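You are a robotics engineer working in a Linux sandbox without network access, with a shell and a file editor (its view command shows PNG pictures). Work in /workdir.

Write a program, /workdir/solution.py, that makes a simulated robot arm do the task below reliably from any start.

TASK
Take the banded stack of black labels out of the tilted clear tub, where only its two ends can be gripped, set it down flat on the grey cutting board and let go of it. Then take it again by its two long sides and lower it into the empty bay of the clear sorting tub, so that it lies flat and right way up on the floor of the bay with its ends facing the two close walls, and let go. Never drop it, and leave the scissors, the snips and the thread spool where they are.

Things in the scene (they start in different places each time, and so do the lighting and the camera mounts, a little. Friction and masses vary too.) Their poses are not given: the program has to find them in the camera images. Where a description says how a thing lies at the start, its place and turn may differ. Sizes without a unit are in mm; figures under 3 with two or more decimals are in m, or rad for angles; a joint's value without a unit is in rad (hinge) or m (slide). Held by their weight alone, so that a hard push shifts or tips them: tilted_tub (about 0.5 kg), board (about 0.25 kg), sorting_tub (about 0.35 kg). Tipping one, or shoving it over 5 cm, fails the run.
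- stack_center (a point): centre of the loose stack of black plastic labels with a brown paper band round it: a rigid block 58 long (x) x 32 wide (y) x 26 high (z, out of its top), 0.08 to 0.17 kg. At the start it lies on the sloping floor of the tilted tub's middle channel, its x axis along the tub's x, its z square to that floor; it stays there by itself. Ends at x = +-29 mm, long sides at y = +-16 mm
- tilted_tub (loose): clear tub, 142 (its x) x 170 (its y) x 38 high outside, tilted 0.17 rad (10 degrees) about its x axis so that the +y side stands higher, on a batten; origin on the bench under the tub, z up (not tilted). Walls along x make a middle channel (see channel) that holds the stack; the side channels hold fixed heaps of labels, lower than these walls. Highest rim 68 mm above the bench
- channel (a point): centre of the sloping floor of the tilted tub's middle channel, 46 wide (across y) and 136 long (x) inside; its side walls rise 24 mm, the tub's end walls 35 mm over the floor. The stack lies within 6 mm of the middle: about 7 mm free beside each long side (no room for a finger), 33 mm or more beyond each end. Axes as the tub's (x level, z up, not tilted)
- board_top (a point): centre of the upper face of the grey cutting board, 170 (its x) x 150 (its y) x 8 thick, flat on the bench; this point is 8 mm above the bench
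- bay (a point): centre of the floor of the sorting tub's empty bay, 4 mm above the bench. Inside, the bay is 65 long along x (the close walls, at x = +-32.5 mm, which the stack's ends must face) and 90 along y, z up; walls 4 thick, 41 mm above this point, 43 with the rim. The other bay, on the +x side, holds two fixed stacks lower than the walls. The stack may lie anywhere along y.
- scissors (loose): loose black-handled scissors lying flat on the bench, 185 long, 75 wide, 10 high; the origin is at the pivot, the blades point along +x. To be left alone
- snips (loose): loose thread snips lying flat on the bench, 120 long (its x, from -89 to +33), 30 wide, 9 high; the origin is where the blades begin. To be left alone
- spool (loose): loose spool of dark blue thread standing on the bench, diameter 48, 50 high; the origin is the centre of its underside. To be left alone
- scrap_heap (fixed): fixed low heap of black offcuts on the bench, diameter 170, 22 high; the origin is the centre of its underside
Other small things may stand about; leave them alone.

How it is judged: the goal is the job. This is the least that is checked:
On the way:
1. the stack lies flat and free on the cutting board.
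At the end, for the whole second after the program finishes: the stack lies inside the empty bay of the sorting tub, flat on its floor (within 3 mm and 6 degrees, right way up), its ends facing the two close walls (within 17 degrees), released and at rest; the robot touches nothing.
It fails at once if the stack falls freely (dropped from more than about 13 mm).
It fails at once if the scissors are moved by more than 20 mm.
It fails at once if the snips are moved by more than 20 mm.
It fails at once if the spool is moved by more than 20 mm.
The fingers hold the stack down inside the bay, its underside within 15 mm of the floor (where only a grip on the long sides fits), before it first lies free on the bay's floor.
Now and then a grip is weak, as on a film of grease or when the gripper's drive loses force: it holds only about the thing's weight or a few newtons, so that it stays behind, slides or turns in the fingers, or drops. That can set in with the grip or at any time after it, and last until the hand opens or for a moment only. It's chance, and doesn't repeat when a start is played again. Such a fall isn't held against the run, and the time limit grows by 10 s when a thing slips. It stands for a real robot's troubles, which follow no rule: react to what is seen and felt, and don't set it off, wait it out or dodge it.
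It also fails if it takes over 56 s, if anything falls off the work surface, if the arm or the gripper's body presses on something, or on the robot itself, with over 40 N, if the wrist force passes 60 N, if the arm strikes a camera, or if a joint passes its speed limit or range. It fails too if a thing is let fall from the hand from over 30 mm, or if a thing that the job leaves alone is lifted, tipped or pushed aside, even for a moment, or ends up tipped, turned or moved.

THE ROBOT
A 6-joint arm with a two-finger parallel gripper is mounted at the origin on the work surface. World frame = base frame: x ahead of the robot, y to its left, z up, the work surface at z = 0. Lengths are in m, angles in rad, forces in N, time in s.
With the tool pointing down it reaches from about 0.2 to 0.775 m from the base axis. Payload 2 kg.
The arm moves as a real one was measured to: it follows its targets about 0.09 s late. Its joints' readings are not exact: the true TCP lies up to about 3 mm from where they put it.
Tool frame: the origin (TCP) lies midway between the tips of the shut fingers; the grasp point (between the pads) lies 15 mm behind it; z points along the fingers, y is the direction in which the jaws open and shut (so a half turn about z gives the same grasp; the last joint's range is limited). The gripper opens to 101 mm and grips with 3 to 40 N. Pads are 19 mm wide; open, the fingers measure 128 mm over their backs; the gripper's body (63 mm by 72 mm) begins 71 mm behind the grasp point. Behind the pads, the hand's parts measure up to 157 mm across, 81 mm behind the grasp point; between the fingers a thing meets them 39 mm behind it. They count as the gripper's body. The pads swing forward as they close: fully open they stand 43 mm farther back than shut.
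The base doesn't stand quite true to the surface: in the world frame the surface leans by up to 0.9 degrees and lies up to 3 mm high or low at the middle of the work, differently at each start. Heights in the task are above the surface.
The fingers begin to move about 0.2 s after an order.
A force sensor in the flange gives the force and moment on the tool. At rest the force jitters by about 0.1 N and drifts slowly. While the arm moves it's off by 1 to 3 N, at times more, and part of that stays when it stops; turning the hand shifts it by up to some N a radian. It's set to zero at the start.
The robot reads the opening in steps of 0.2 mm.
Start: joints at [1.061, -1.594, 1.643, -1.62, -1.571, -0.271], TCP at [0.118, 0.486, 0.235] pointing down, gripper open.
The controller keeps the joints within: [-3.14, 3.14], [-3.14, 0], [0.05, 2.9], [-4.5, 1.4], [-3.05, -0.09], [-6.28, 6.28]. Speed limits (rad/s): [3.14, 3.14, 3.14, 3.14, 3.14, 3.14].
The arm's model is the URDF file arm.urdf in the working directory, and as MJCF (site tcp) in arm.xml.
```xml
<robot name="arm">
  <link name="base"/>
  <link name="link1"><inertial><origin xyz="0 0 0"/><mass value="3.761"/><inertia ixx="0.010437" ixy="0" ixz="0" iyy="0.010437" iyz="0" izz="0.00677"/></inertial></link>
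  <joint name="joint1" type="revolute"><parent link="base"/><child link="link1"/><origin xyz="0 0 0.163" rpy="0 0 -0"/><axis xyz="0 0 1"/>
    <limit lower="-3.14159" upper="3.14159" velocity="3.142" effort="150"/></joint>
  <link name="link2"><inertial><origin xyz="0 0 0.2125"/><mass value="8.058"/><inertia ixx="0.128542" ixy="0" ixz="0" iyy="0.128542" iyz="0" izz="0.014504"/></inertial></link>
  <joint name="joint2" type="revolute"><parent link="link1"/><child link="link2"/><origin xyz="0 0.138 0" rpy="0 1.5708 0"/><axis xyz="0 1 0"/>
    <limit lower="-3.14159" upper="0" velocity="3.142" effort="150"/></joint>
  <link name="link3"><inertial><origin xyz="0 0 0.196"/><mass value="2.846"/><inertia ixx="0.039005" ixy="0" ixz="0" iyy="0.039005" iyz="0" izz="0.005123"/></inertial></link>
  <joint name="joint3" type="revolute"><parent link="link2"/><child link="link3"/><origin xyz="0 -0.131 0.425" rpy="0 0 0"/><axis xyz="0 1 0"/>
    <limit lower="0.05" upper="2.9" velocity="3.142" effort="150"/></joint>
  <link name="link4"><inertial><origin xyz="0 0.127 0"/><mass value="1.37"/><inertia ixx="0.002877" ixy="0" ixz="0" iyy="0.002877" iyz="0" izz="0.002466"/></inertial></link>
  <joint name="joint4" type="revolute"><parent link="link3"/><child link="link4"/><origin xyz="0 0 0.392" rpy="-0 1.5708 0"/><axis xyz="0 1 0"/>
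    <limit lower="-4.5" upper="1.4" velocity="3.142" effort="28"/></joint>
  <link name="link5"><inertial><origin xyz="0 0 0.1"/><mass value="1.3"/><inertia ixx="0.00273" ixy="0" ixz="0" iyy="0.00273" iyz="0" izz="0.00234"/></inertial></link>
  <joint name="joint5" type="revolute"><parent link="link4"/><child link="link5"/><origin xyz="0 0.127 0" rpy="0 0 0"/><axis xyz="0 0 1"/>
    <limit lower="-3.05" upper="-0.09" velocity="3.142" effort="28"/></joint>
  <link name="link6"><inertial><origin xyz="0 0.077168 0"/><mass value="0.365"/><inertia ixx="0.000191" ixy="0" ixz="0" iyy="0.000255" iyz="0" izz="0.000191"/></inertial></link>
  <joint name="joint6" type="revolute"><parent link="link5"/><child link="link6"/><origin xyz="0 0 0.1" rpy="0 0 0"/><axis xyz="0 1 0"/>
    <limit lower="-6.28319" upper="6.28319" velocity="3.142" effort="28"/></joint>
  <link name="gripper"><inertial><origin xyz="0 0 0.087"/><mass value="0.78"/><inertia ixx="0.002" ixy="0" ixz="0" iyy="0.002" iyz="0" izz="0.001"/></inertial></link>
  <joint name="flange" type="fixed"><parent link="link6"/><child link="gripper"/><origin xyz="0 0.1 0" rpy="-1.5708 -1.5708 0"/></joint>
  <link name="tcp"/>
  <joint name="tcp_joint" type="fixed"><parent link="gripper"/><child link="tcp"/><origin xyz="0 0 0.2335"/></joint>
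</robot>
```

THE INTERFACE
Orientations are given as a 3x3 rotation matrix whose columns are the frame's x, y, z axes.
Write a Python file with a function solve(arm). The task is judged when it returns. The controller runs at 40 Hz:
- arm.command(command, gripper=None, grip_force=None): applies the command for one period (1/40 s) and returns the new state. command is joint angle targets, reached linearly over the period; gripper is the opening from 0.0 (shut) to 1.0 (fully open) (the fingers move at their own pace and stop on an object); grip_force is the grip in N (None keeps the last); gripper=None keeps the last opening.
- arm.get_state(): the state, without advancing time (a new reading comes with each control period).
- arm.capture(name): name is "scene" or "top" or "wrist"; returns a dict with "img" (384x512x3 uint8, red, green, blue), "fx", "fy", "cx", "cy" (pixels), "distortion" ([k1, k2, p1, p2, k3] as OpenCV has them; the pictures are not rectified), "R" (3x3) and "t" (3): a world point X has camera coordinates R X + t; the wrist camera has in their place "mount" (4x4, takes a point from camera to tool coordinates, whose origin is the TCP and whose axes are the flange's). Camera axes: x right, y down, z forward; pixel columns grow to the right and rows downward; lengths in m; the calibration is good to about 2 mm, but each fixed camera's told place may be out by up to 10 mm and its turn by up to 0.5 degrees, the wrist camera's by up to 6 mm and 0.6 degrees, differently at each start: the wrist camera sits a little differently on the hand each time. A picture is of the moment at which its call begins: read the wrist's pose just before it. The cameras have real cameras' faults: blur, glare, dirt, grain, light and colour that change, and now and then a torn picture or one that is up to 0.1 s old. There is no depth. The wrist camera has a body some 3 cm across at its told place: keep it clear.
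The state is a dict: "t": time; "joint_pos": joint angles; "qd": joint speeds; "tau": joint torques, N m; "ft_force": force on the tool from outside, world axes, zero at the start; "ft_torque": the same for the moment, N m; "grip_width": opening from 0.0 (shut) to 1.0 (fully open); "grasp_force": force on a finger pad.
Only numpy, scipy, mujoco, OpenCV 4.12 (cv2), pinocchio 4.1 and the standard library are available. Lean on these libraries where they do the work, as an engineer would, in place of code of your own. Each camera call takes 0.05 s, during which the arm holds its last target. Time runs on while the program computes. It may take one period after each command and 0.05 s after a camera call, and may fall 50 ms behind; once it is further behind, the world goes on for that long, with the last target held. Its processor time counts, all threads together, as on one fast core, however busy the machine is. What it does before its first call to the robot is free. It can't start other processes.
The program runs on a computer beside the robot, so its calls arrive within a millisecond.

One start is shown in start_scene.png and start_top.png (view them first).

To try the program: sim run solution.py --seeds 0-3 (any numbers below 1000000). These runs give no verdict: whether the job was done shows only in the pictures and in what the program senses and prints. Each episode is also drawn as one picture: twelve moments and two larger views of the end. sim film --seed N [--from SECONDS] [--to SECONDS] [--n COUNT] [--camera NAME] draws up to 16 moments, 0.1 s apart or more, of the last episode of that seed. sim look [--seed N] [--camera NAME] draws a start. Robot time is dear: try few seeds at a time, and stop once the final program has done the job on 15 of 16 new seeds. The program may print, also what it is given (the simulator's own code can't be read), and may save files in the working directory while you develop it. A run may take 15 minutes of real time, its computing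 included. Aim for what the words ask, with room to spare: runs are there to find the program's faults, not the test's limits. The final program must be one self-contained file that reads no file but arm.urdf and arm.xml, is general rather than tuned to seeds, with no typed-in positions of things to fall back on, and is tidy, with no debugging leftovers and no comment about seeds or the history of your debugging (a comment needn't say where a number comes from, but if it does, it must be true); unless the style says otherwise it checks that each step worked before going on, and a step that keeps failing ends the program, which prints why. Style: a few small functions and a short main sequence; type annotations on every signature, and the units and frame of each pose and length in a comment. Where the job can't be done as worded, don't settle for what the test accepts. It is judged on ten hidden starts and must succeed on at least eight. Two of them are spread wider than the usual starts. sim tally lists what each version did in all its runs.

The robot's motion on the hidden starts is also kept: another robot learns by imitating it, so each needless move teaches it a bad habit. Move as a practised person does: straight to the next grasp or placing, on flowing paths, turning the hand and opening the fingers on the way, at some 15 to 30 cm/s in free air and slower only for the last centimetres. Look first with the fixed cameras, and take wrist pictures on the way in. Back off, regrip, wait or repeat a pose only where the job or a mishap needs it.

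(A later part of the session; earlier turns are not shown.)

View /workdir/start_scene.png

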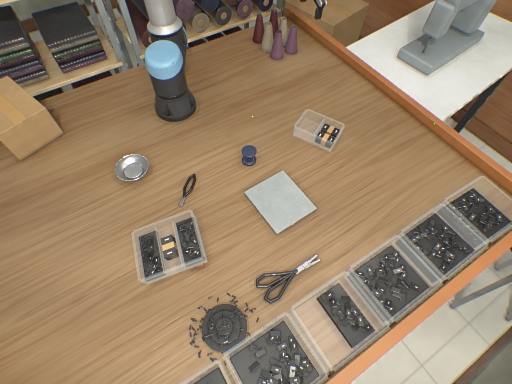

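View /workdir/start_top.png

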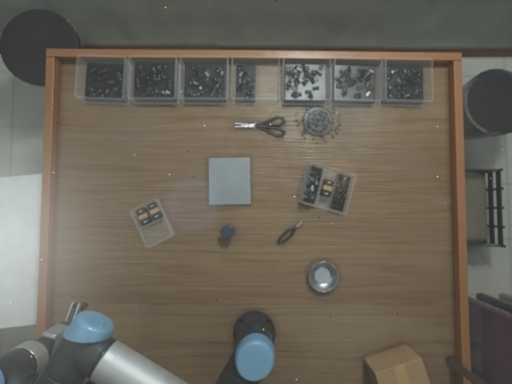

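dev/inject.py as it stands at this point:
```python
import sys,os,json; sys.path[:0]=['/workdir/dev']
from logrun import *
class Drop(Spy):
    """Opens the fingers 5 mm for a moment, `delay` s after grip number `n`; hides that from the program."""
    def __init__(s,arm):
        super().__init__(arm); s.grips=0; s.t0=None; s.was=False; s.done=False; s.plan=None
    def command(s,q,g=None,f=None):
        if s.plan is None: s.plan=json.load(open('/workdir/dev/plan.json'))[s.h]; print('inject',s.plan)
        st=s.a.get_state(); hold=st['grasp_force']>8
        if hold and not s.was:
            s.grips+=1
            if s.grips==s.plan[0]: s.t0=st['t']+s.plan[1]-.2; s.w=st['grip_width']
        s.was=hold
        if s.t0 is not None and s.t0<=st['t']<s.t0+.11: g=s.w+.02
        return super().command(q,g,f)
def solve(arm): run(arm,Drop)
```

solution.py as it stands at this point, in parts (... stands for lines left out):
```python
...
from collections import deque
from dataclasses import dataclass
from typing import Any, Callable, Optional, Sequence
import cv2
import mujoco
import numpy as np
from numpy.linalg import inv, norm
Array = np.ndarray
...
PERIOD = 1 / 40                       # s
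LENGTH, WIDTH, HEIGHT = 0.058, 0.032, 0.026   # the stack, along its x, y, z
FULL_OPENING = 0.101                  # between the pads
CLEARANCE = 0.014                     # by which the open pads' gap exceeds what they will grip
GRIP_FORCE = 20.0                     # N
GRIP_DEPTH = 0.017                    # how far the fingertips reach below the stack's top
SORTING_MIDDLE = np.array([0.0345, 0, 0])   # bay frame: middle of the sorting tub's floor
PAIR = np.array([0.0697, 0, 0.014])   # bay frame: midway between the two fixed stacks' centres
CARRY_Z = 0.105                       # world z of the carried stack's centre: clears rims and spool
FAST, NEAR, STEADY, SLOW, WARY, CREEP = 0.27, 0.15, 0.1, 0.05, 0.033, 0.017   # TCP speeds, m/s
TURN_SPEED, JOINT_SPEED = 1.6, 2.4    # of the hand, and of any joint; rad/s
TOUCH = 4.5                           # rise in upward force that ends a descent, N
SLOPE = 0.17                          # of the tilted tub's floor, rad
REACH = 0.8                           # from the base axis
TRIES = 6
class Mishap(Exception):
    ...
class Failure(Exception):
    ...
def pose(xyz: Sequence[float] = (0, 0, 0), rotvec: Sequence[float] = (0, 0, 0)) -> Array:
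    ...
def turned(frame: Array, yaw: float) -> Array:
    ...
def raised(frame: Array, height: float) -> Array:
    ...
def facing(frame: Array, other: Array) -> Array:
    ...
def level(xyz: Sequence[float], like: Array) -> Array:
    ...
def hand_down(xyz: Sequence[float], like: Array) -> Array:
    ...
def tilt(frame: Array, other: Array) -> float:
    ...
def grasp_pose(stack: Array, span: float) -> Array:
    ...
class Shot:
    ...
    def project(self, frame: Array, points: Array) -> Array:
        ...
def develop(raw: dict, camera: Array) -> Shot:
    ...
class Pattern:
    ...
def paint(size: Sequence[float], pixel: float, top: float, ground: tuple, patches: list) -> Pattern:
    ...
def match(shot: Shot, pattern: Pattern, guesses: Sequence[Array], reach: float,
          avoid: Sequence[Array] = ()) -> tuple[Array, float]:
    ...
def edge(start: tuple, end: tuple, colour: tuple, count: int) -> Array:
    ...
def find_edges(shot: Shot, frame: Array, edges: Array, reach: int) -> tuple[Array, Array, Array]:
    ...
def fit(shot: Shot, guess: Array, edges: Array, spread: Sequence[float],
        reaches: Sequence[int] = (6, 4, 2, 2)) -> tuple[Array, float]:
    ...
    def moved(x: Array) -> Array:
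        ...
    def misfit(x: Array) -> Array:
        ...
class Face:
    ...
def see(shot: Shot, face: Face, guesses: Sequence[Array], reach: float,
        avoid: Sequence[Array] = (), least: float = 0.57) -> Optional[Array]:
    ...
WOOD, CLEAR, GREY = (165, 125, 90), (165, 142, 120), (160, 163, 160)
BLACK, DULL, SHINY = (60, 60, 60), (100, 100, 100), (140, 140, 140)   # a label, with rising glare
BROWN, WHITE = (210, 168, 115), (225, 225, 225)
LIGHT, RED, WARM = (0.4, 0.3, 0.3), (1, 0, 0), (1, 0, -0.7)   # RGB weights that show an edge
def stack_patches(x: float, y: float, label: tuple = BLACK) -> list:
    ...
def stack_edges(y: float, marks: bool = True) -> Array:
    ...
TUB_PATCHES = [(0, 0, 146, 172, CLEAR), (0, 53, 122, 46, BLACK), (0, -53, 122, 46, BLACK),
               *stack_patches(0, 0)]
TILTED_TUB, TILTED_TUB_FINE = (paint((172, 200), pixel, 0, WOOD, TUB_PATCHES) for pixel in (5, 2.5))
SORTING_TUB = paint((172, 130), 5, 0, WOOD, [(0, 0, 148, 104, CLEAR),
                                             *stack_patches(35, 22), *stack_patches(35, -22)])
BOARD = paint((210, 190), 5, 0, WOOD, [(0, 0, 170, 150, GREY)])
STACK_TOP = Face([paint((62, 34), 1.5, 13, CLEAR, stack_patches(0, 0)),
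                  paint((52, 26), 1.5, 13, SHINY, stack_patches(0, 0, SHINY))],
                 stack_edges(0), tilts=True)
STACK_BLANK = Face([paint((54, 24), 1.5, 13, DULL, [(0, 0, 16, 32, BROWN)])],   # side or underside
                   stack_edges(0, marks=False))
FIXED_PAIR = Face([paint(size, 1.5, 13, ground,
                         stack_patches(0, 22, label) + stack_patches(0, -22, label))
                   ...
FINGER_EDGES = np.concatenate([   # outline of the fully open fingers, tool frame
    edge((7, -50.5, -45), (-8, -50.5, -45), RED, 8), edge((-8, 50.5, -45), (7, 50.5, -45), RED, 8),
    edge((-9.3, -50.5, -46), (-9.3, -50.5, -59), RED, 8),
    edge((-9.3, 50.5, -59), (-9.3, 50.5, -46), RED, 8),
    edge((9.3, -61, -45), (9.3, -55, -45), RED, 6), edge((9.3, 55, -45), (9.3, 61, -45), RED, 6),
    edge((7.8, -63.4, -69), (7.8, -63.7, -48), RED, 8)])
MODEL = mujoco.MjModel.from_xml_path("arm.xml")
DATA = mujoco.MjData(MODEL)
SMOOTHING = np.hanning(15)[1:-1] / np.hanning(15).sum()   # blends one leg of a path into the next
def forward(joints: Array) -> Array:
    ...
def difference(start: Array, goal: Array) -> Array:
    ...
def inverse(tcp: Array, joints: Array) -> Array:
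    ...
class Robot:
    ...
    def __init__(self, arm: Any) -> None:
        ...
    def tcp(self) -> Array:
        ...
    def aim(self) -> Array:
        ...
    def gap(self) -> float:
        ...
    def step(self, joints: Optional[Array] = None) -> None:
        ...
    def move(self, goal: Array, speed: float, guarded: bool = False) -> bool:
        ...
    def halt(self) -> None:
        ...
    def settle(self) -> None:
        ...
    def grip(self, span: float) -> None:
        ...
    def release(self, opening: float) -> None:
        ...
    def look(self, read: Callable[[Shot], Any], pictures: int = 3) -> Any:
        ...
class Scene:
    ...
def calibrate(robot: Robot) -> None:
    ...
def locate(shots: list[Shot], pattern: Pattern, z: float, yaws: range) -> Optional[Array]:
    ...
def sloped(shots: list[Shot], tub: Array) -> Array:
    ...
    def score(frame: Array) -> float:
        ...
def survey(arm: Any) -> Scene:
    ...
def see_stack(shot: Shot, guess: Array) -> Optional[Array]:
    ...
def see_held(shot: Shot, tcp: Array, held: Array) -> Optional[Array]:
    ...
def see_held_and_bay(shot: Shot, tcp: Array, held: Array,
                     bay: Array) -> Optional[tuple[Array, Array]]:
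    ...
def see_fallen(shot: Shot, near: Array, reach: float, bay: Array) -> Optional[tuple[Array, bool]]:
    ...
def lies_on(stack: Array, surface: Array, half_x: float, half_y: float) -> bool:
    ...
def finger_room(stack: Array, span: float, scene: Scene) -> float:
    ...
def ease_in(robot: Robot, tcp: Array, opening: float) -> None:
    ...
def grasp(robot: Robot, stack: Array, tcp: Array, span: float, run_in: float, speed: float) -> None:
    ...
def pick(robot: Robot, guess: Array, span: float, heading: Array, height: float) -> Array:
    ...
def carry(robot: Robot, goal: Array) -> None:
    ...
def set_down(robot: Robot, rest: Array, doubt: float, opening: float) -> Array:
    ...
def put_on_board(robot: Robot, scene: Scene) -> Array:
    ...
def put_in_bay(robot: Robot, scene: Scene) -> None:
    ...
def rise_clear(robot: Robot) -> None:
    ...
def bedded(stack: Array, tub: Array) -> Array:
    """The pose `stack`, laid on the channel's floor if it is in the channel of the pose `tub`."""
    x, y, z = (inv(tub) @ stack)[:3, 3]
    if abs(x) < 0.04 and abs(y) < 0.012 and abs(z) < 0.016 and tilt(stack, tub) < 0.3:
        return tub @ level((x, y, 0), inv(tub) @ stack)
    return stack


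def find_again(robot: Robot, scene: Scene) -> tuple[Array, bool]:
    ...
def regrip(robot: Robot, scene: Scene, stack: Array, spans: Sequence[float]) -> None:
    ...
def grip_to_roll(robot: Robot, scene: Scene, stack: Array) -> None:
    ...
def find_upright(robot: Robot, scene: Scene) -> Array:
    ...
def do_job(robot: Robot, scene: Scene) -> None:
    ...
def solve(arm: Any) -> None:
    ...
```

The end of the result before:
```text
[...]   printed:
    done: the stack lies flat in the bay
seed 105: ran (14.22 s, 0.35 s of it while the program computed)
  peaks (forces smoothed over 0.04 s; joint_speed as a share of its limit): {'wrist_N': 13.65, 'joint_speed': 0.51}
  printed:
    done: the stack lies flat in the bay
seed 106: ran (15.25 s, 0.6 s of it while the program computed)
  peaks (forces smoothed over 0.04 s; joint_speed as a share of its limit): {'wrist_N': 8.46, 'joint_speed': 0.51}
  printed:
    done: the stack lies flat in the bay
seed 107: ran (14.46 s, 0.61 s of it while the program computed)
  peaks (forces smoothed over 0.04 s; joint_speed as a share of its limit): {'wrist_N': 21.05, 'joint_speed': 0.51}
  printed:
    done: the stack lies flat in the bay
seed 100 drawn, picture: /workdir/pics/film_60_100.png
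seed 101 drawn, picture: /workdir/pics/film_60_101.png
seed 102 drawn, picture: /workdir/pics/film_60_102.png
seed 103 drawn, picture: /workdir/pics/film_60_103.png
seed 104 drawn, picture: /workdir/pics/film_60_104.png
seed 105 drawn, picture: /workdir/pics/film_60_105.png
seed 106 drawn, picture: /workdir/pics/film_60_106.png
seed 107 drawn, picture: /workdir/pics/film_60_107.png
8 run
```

```bash
cd /workdir; python dev/plot.py 771d76_22583; cat > dev/ends.py <<'E'
import cv2,numpy as np,sys,glob
fs=[sorted(glob.glob(f'/workdir/pics/film_*_{s}.png'))[-1] for s in range(int(sys.argv[1]),int(sys.argv[2])+1)]
I=[cv2.putText(cv2.resize(cv2.imread(f)[675:],None,fx=.8,fy=.8,interpolation=cv2.INTER_AREA),f[-7:-4],(10,50),0,1,(0,255,0),2) for f in fs]
cv2.imwrite('/workdir/pics/e.png',np.vstack([np.hstack(I[k:k+2]) for k in range(0,len(I),2)]))
E
python dev/ends.py 100 107
```

View /workdir/pics/p.png

View /workdir/pics/e.png

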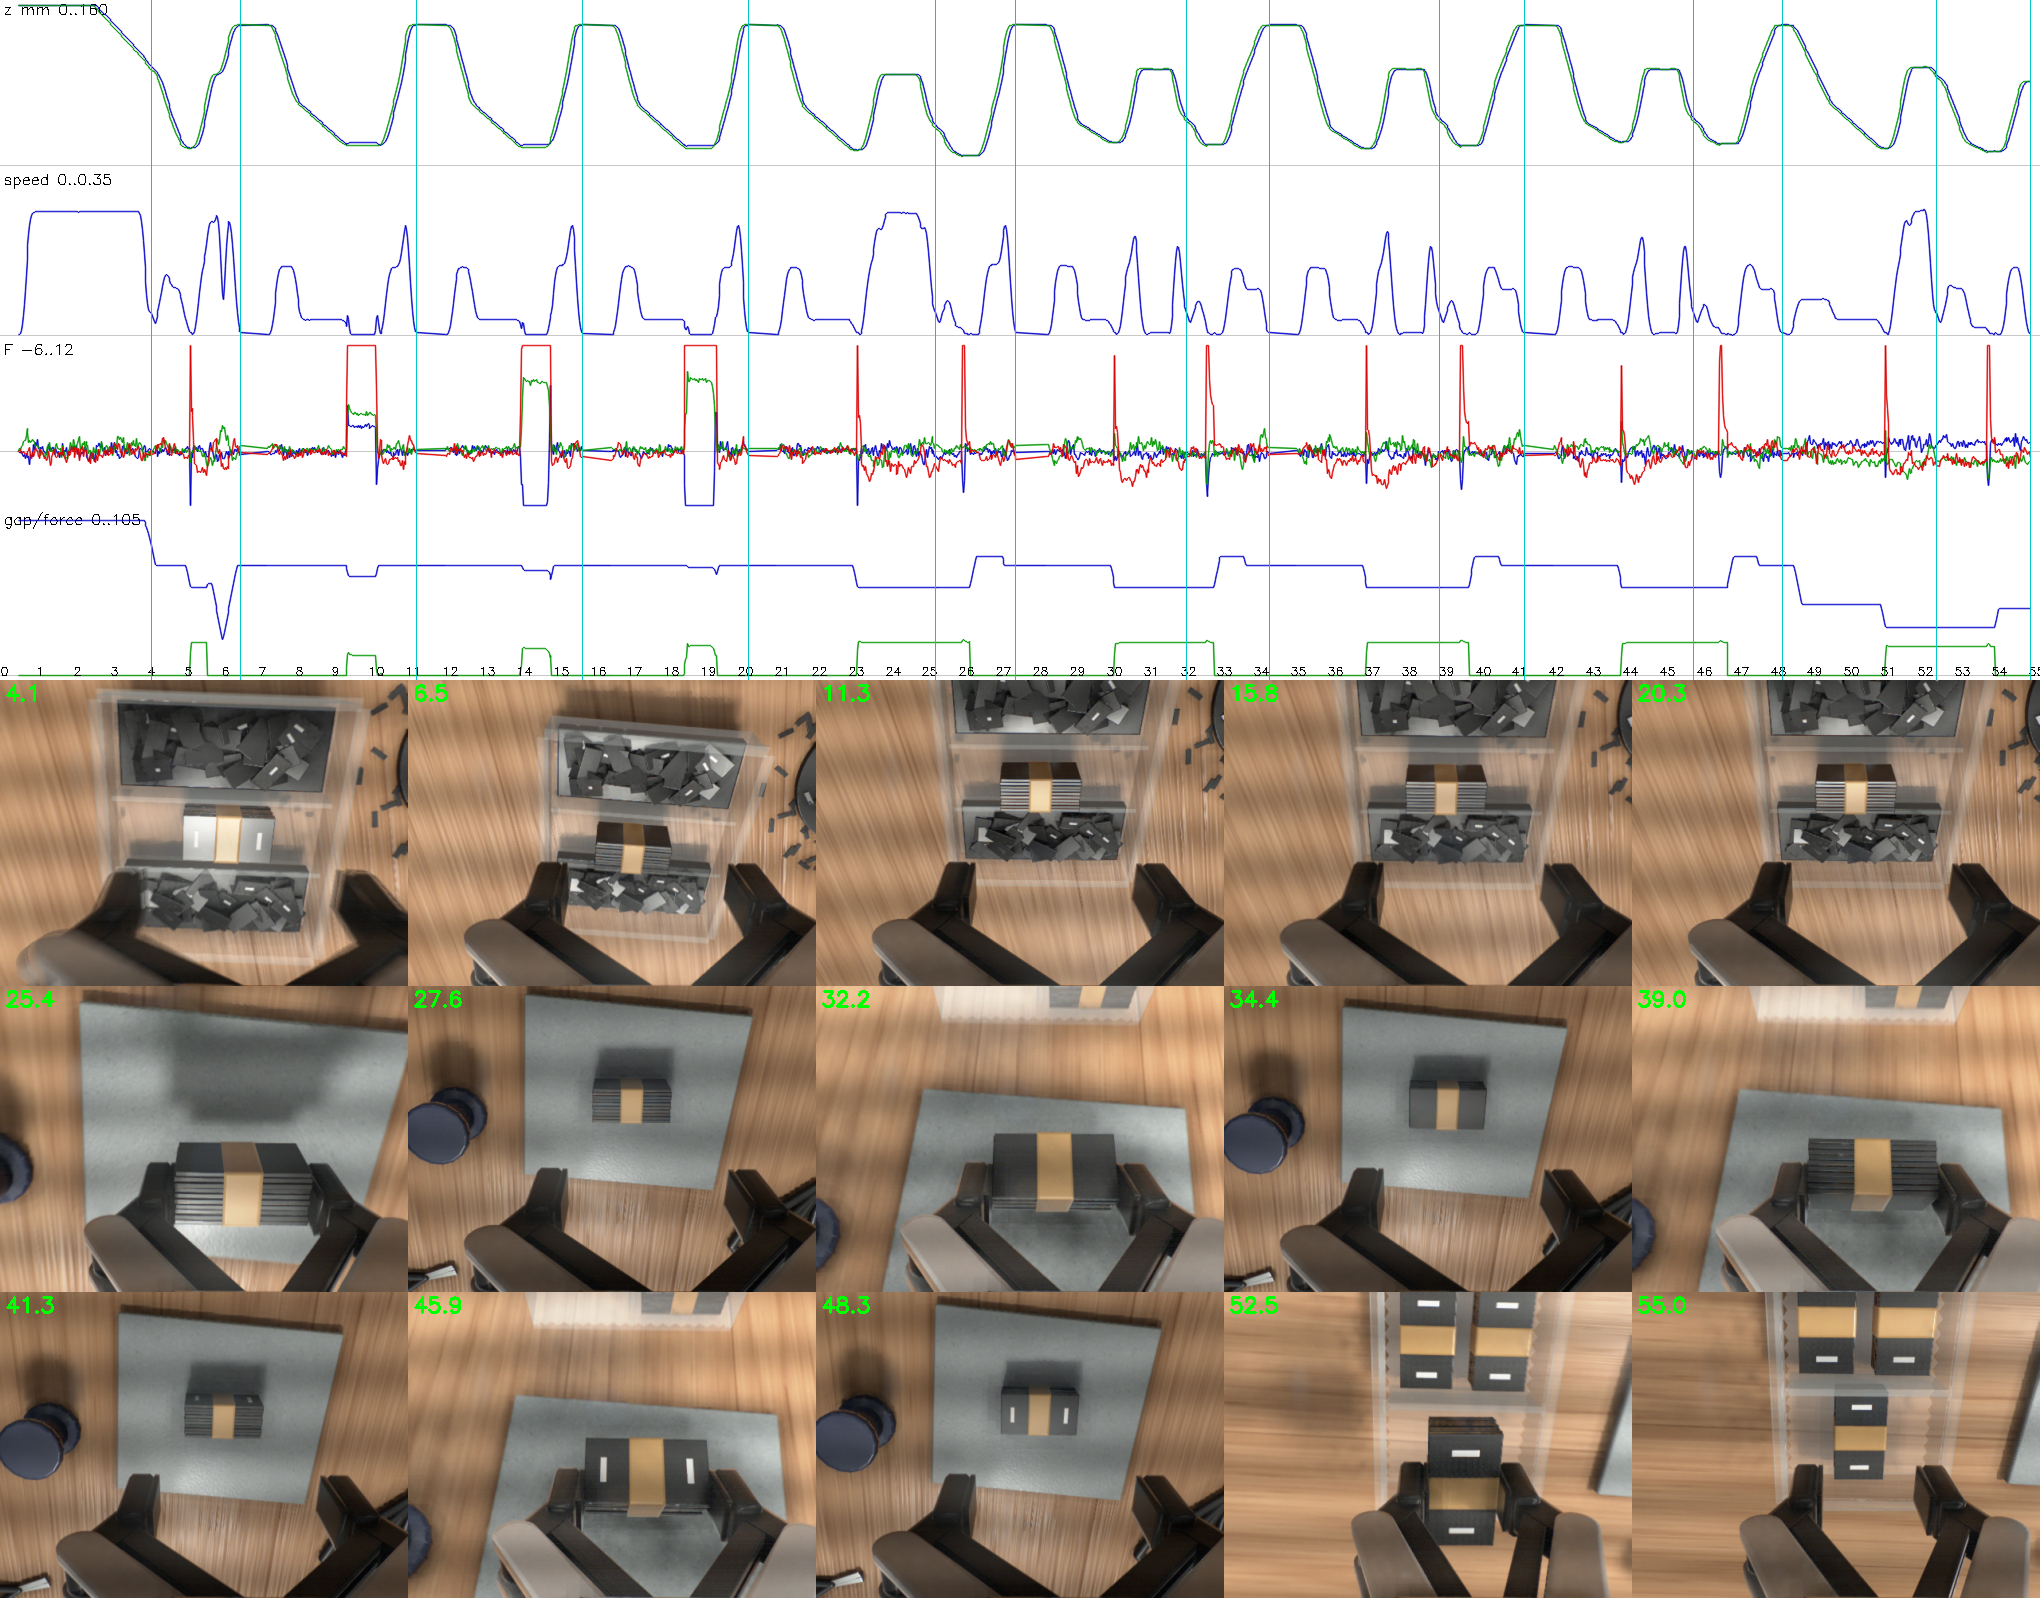

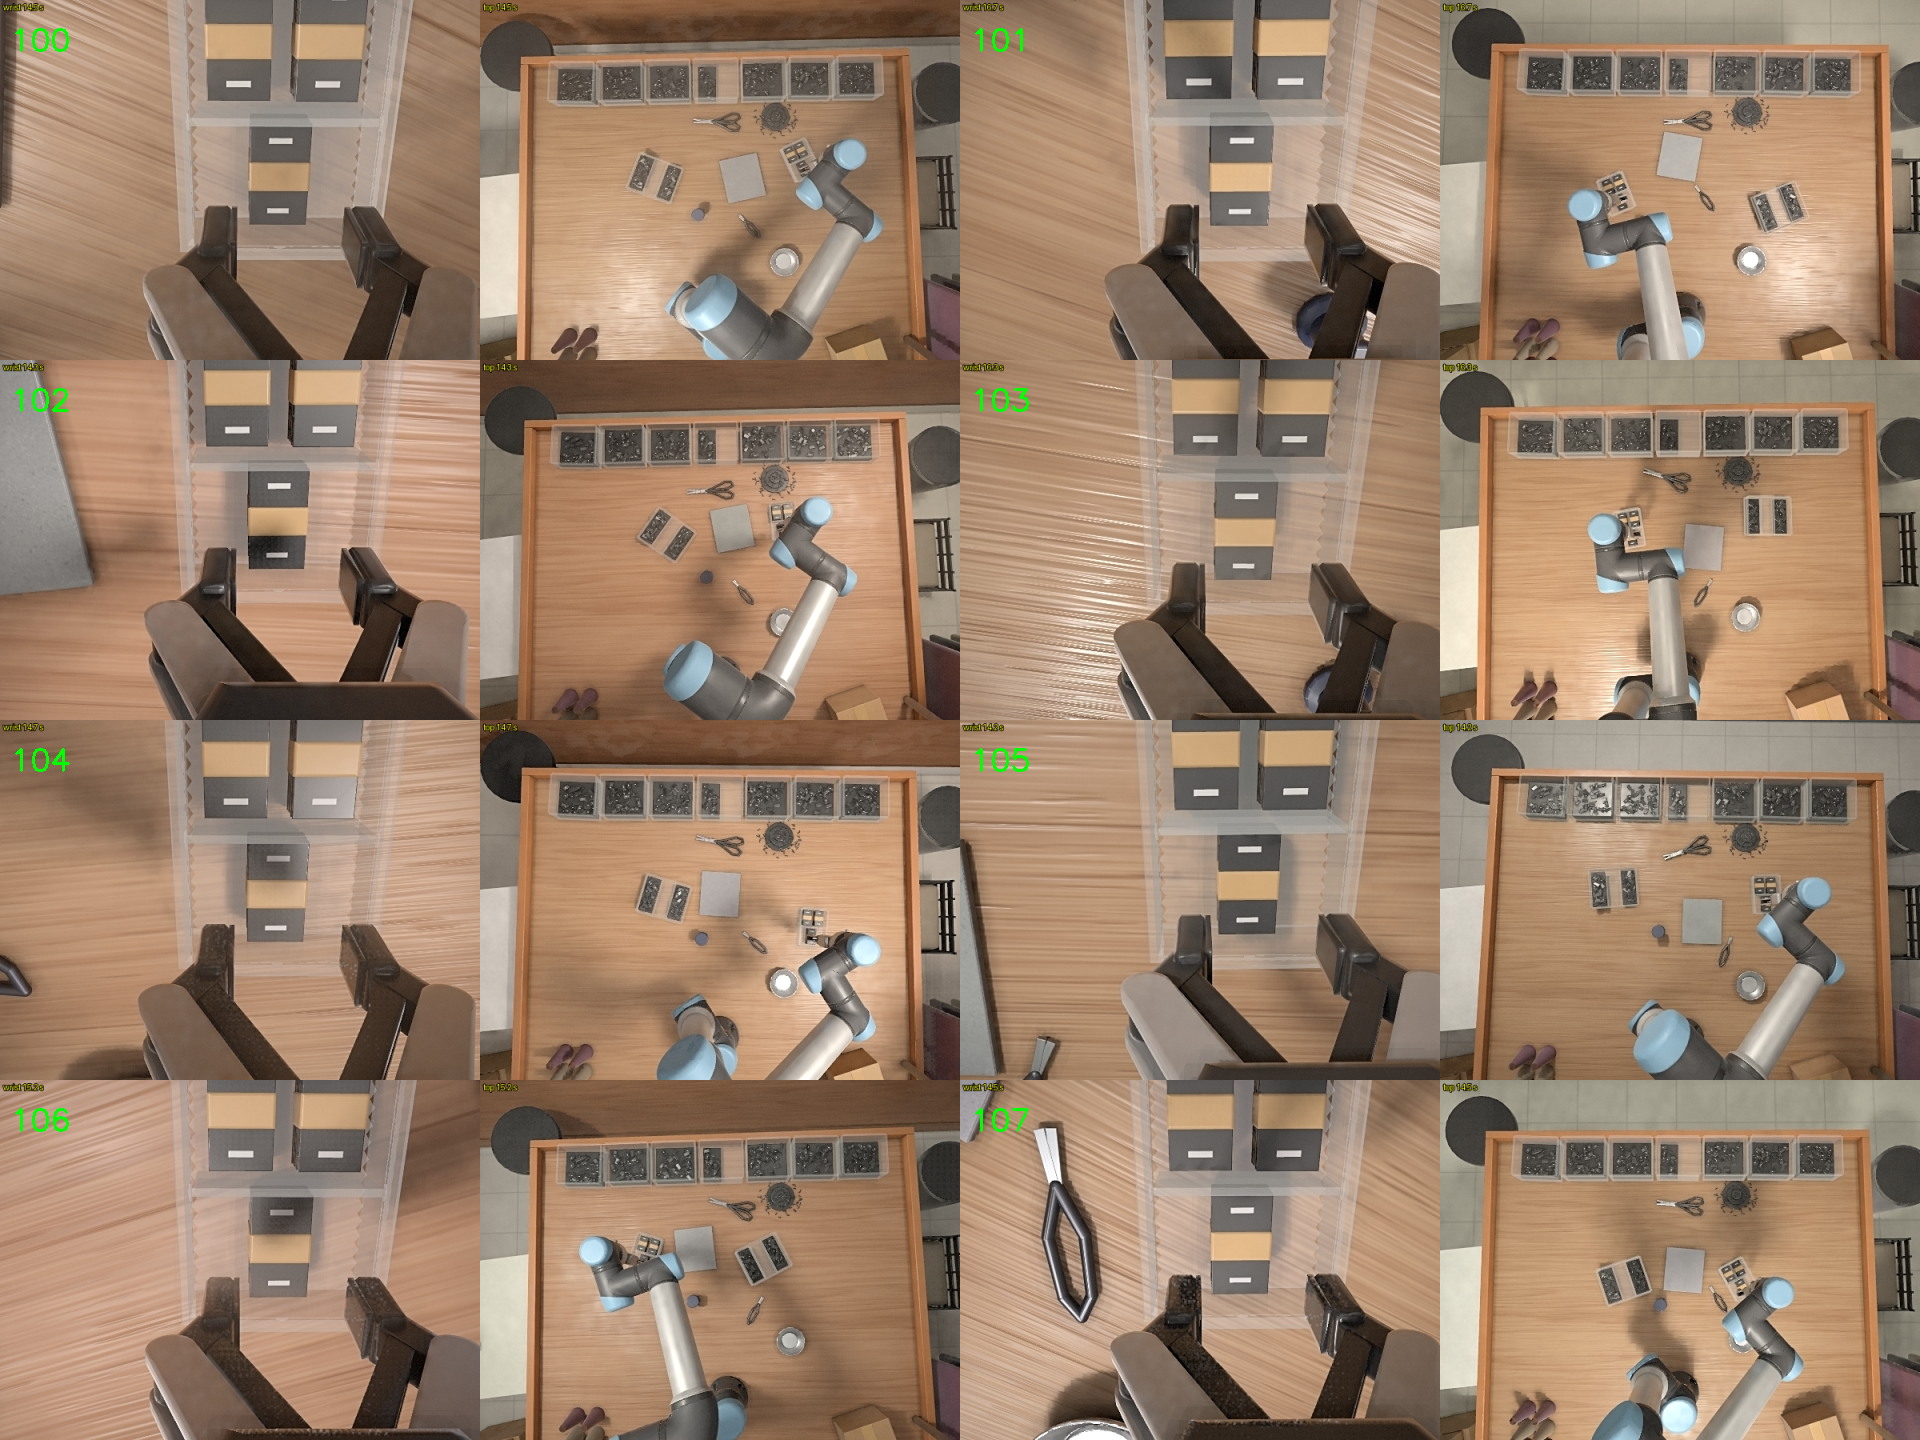

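```bash
cd /workdir; python - <<'E'
s=open('solution.py').read()
s=s.replace("abs(y) < 0.012 and abs(z)","abs(y) < 0.02 and abs(z)").replace("level((x, y, 0), inv(tub) @ stack)","level((x, np.clip(y, -0.007, 0.007), 0), inv(tub) @ stack)")
open('solution.py','w').write(s)
E
sim run dev/inject.py --seeds 19; sim run solution.py --seeds 200-207 | grep -v -e drawn -e printed; python dev/ends.py 200 207
```

View /workdir/pics/e.png

```text
seed 19: ran (42.52 s, 3.27 s of it while the program computed)
  peaks (forces smoothed over 0.04 s; joint_speed as a share of its limit): {'wrist_N': 18.78, 'joint_speed': 0.51}
  printed:
    inject [1, 0.45]
    5.8 s: the stack slipped out of the fingers
    done: the stack lies flat in the bay
    log 771d76_22712
seed 19 drawn, picture: /workdir/pics/film_61_19.png
1 run
seed 200: ran (14.01 s, 0.56 s of it while the program computed)
  peaks (forces smoothed over 0.04 s; joint_speed as a share of its limit): {'wrist_N': 13.93, 'joint_speed': 0.51}
    done: the stack lies flat in the bay
seed 201: ran (14.92 s, 0.57 s of it while the program computed)
  peaks (forces smoothed over 0.04 s; joint_speed as a share of its limit): {'wrist_N': 12.8, 'joint_speed': 0.51}
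    done: the stack lies flat in the bay
seed 202: ran (14.77 s, 0.37 s of it while the program computed)
  peaks (forces smoothed over 0.04 s; joint_speed as a share of its limit): {'wrist_N': 12.54, 'joint_speed': 0.51}
    done: the stack lies flat in the bay
seed 203: ran (14.59 s, 0.39 s of it while the program computed)
  peaks (forces smoothed over 0.04 s; joint_speed as a share of its limit): {'wrist_N': 11.57, 'joint_speed': 0.51}
    done: the stack lies flat in the bay
seed 204: ran (14.08 s, 0.43 s of it while the program computed)
  peaks (forces smoothed over 0.04 s; joint_speed as a share of its limit): {'wrist_N': 15.12, 'joint_speed': 0.51}
    done: the stack lies flat in the bay
seed 205: ran (14.7 s, 0.4 s of it while the program computed)
  peaks (forces smoothed over 0.04 s; joint_speed as a share of its limit): {'wrist_N': 10.72, 'joint_speed': 0.51}
    done: the stack lies flat in the bay
seed 206: ran (14.59 s, 0.42 s of it while the program computed)
  peaks (forces smoothed over 0.04 s; joint_speed as a share of its limit): {'wrist_N': 15.18, 'joint_speed': 0.51}
    done: the stack lies flat in the bay
seed 207: ran (14.17 s, 0.38 s of it while the program computed)
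  peaks (forces smoothed over 0.04 s; joint_speed as a share of its limit): {'wrist_N': 13.6, 'joint_speed': 0.51}
    done: the stack lies flat in the bay
8 run
```

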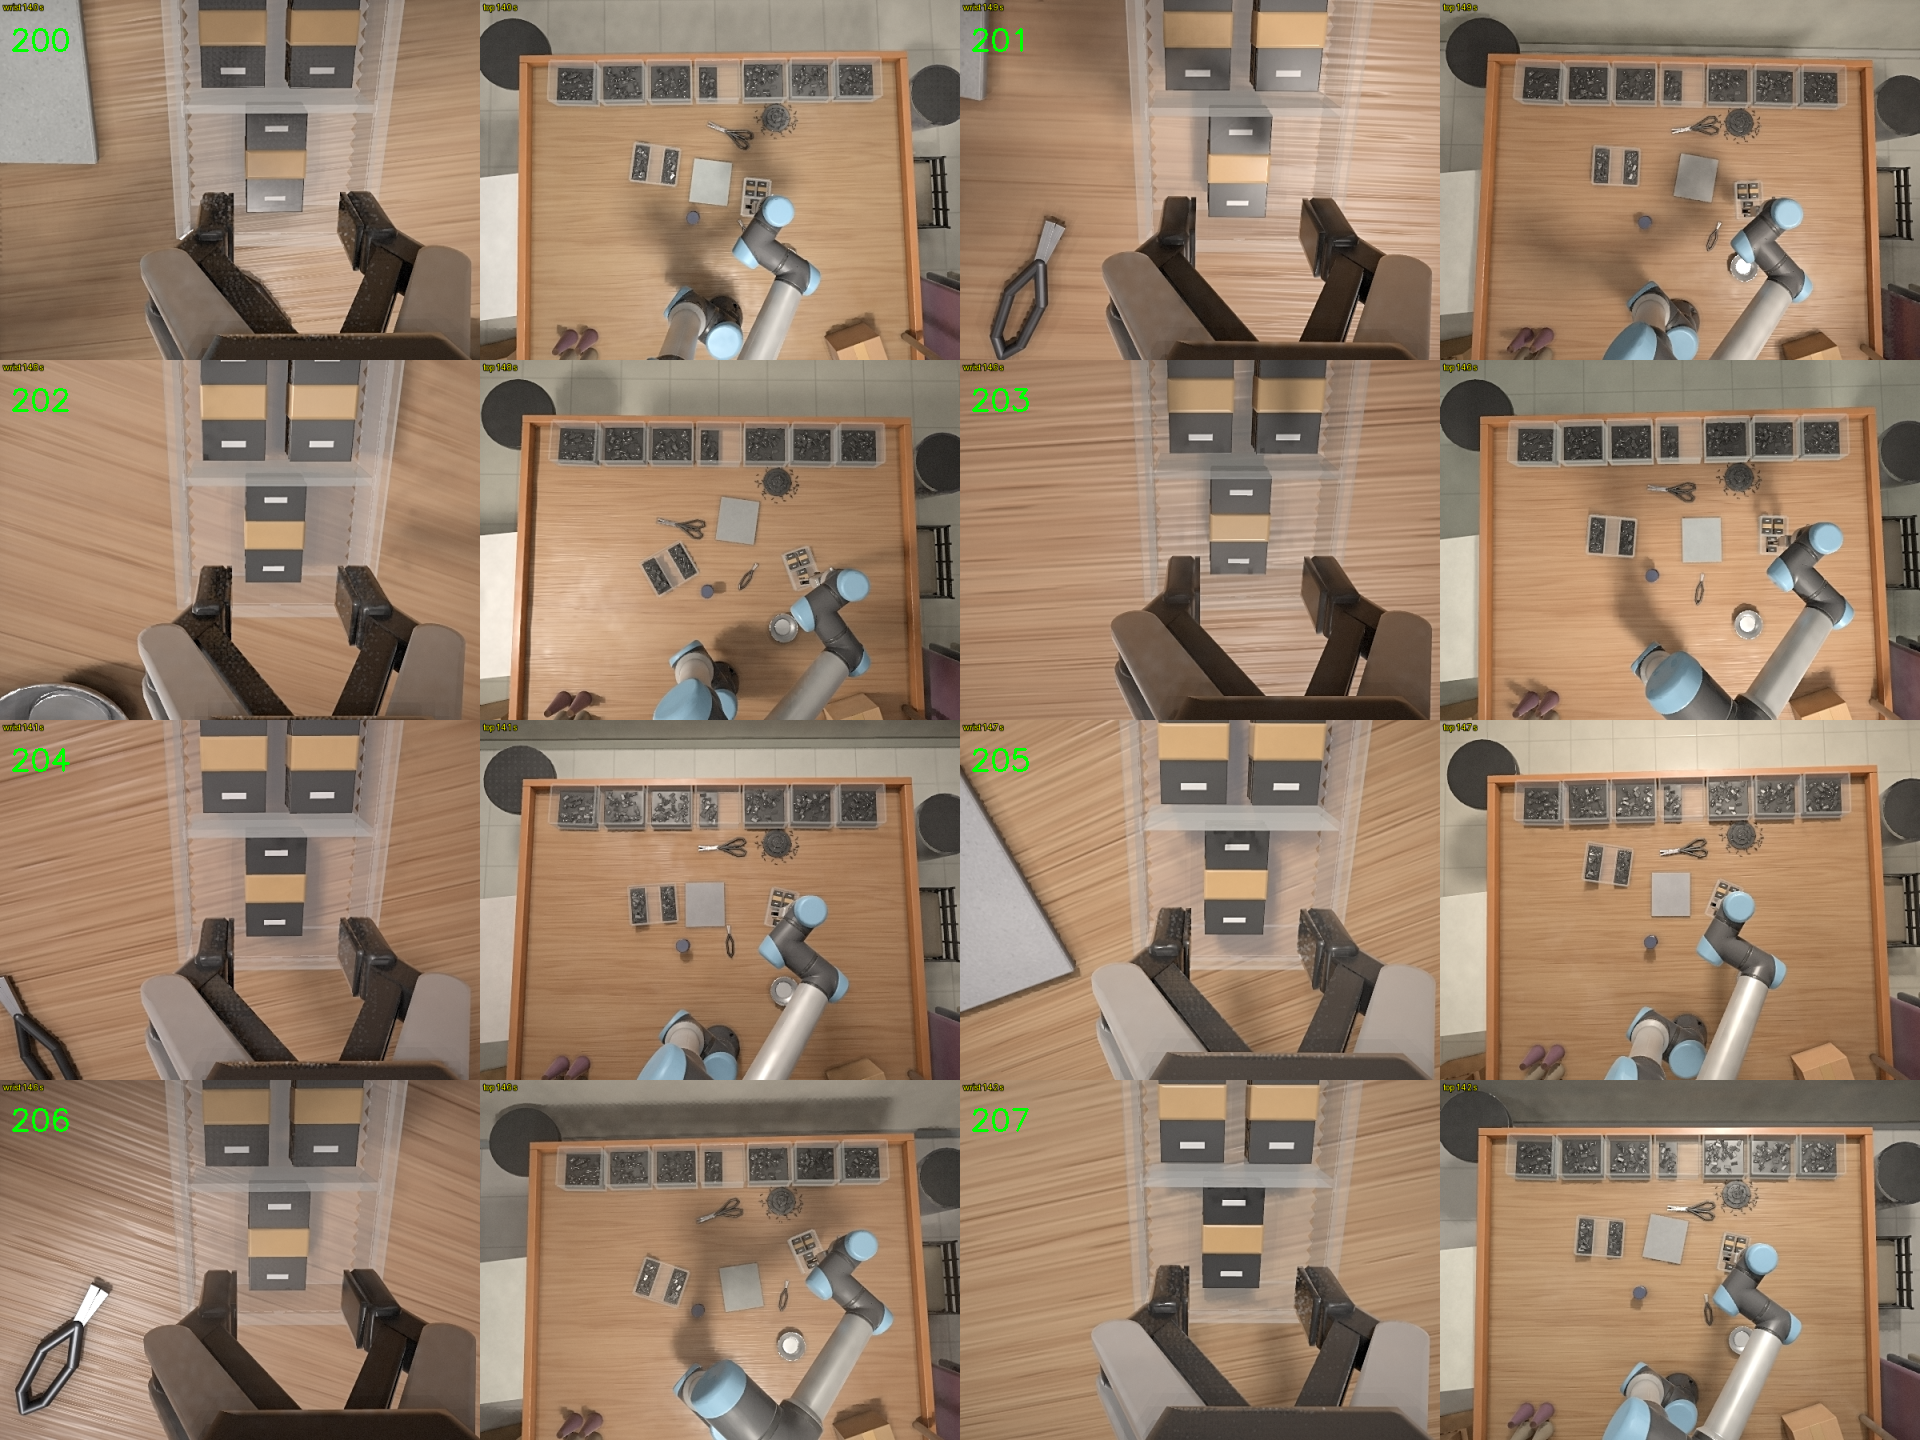

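```bash
cd /workdir; sim run solution.py --seeds 208-215 | grep -v -e drawn -e printed; python dev/ends.py 208 215; sim film --seed 210 --from 6 --to 12 --n 16 --camera wrist
```

View /workdir/pics/e.png

```text
seed 208: ran (14.54 s, 0.39 s of it while the program computed)
  peaks (forces smoothed over 0.04 s; joint_speed as a share of its limit): {'wrist_N': 10.06, 'joint_speed': 0.51}
    done: the stack lies flat in the bay
seed 209: ran (16.02 s, 0.38 s of it while the program computed)
  peaks (forces smoothed over 0.04 s; joint_speed as a share of its limit): {'wrist_N': 15.62, 'joint_speed': 0.51}
    done: the stack lies flat in the bay
seed 210: ran (16.26 s, 0.36 s of it while the program computed)
  peaks (forces smoothed over 0.04 s; joint_speed as a share of its limit): {'wrist_N': 12.04, 'joint_speed': 0.51}
    done: the stack lies flat in the bay
seed 211: ran (14.54 s, 0.39 s of it while the program computed)
  peaks (forces smoothed over 0.04 s; joint_speed as a share of its limit): {'wrist_N': 15.7, 'joint_speed': 0.51}
    done: the stack lies flat in the bay
seed 212: ran (15.87 s, 0.37 s of it while the program computed)
  peaks (forces smoothed over 0.04 s; joint_speed as a share of its limit): {'wrist_N': 13.24, 'joint_speed': 0.51}
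    done: the stack lies flat in the bay
seed 213: ran (15.55 s, 0.57 s of it while the program computed)
  peaks (forces smoothed over 0.04 s; joint_speed as a share of its limit): {'wrist_N': 15.87, 'joint_speed': 0.51}
    done: the stack lies flat in the bay
seed 214: ran (14.21 s, 0.38 s of it while the program computed)
  peaks (forces smoothed over 0.04 s; joint_speed as a share of its limit): {'wrist_N': 16.27, 'joint_speed': 0.51}
    done: the stack lies flat in the bay
seed 215: ran (14.31 s, 0.38 s of it while the program computed)
  peaks (forces smoothed over 0.04 s; joint_speed as a share of its limit): {'wrist_N': 11.94, 'joint_speed': 0.51}
    done: the stack lies flat in the bay
8 run
picture: /workdir/pics/part_0_210.png
```

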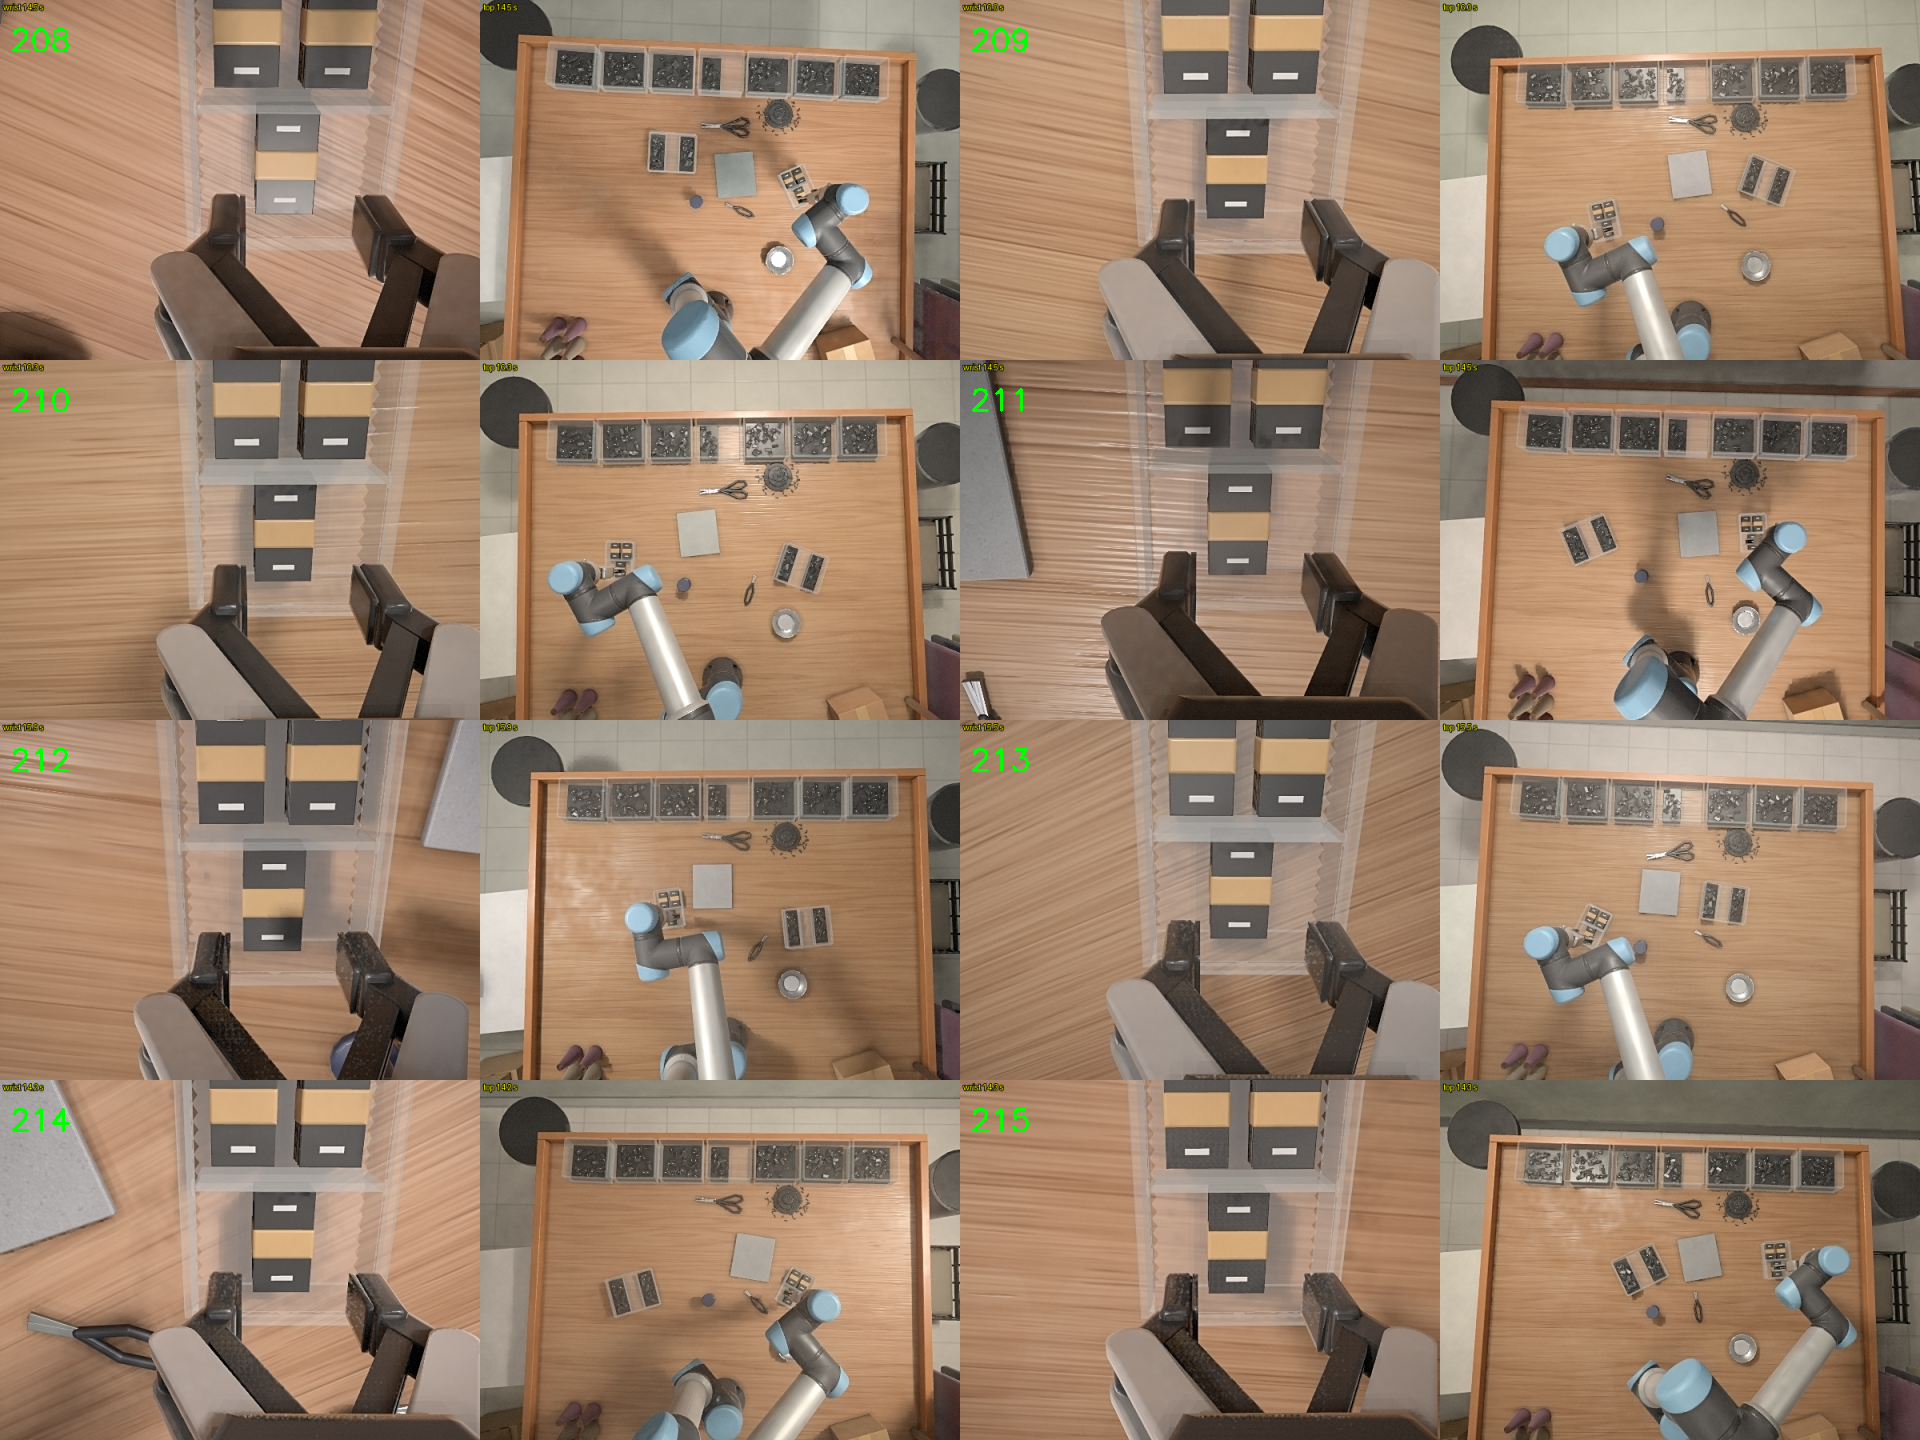

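View /workdir/pics/part_0_210.png

```bash
cd /workdir; sim tally | tail -n 30; grep -n -i -e 'print(' -e seed solution.py; python - <<'E'
import ast
t=ast.parse(open('solution.py').read())
print([f.name for f in ast.walk(t) if isinstance(f,ast.FunctionDef) and (f.returns is None or any(a.annotation is None and a.arg!='self' for a in f.args.args))])
E
wc -l solution.py
```

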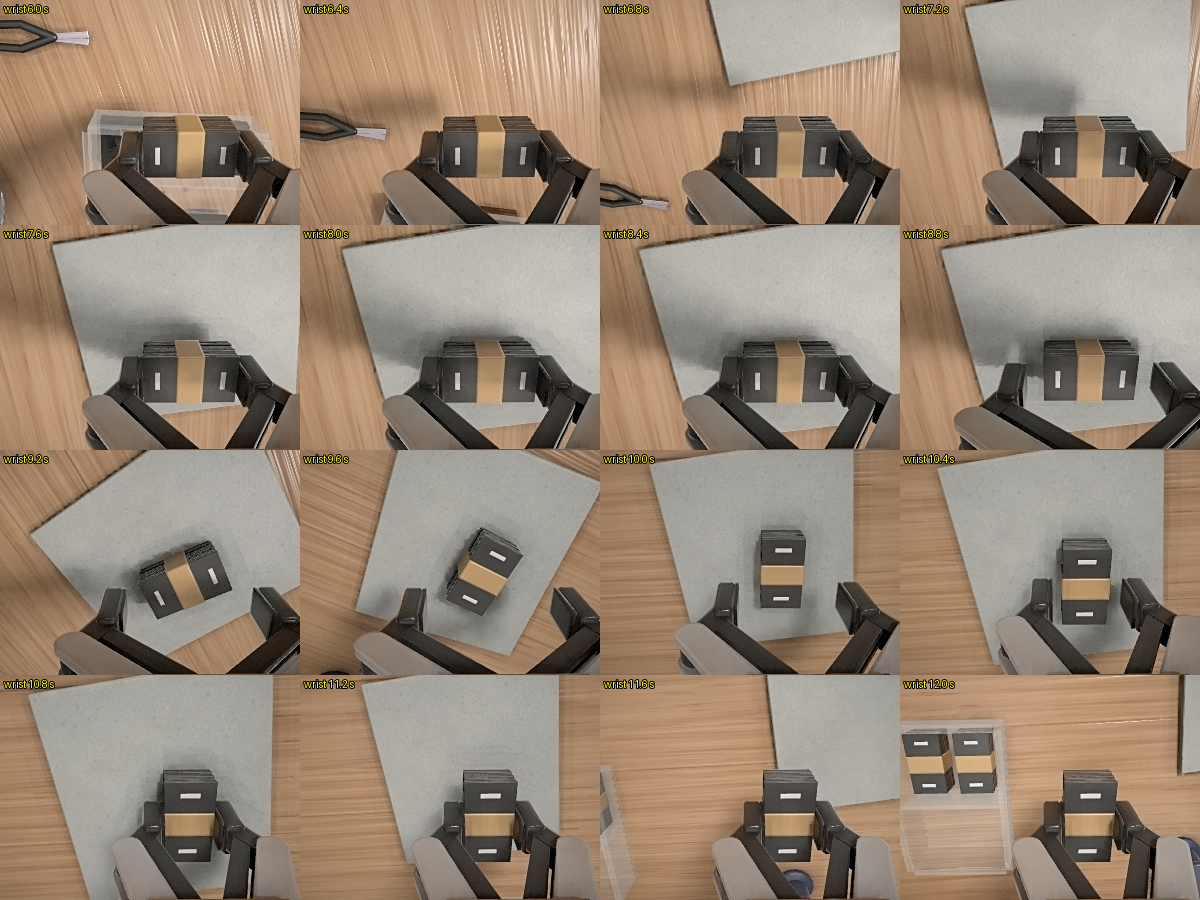

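```text
version 1, dev/grab.py: 20 runs, on seeds 0-19; peak wrist force 0 N, highest fall 0 mm, largest shift of a thing to be left alone 0 mm
version 2, dev/views.py: 3 runs, on seeds 0-2; peak wrist force 4 N, highest fall 0 mm, largest shift of a thing to be left alone 0 mm
version 3, dev/logrun.py: 10 runs, on seeds 0-9; peak wrist force 24 N, highest fall 0 mm, largest shift of a thing to be left alone 0 mm
version 4, dev/inject.py: 20 runs, on seeds 10-19; peak wrist force 62 N, highest fall 66 mm, largest shift of a thing to be left alone 3 mm
version 5, solution.py: 8 runs, on seeds 100-107; peak wrist force 21 N, highest fall 0 mm, largest shift of a thing to be left alone 0 mm
version 6, solution.py as it stands: 16 runs, on seeds 200-215; peak wrist force 16 N, highest fall 0 mm, largest shift of a thing to be left alone 0 mm
451:    print("the fingers' outline is unclear: using the told camera mount")
746:            print(f"{robot.state['t']:.1f} s: {mishap}")
759:        print("done: the stack lies flat in the bay")
761:        print(f"stopped: {failure}")
[]
761 solution.py
```

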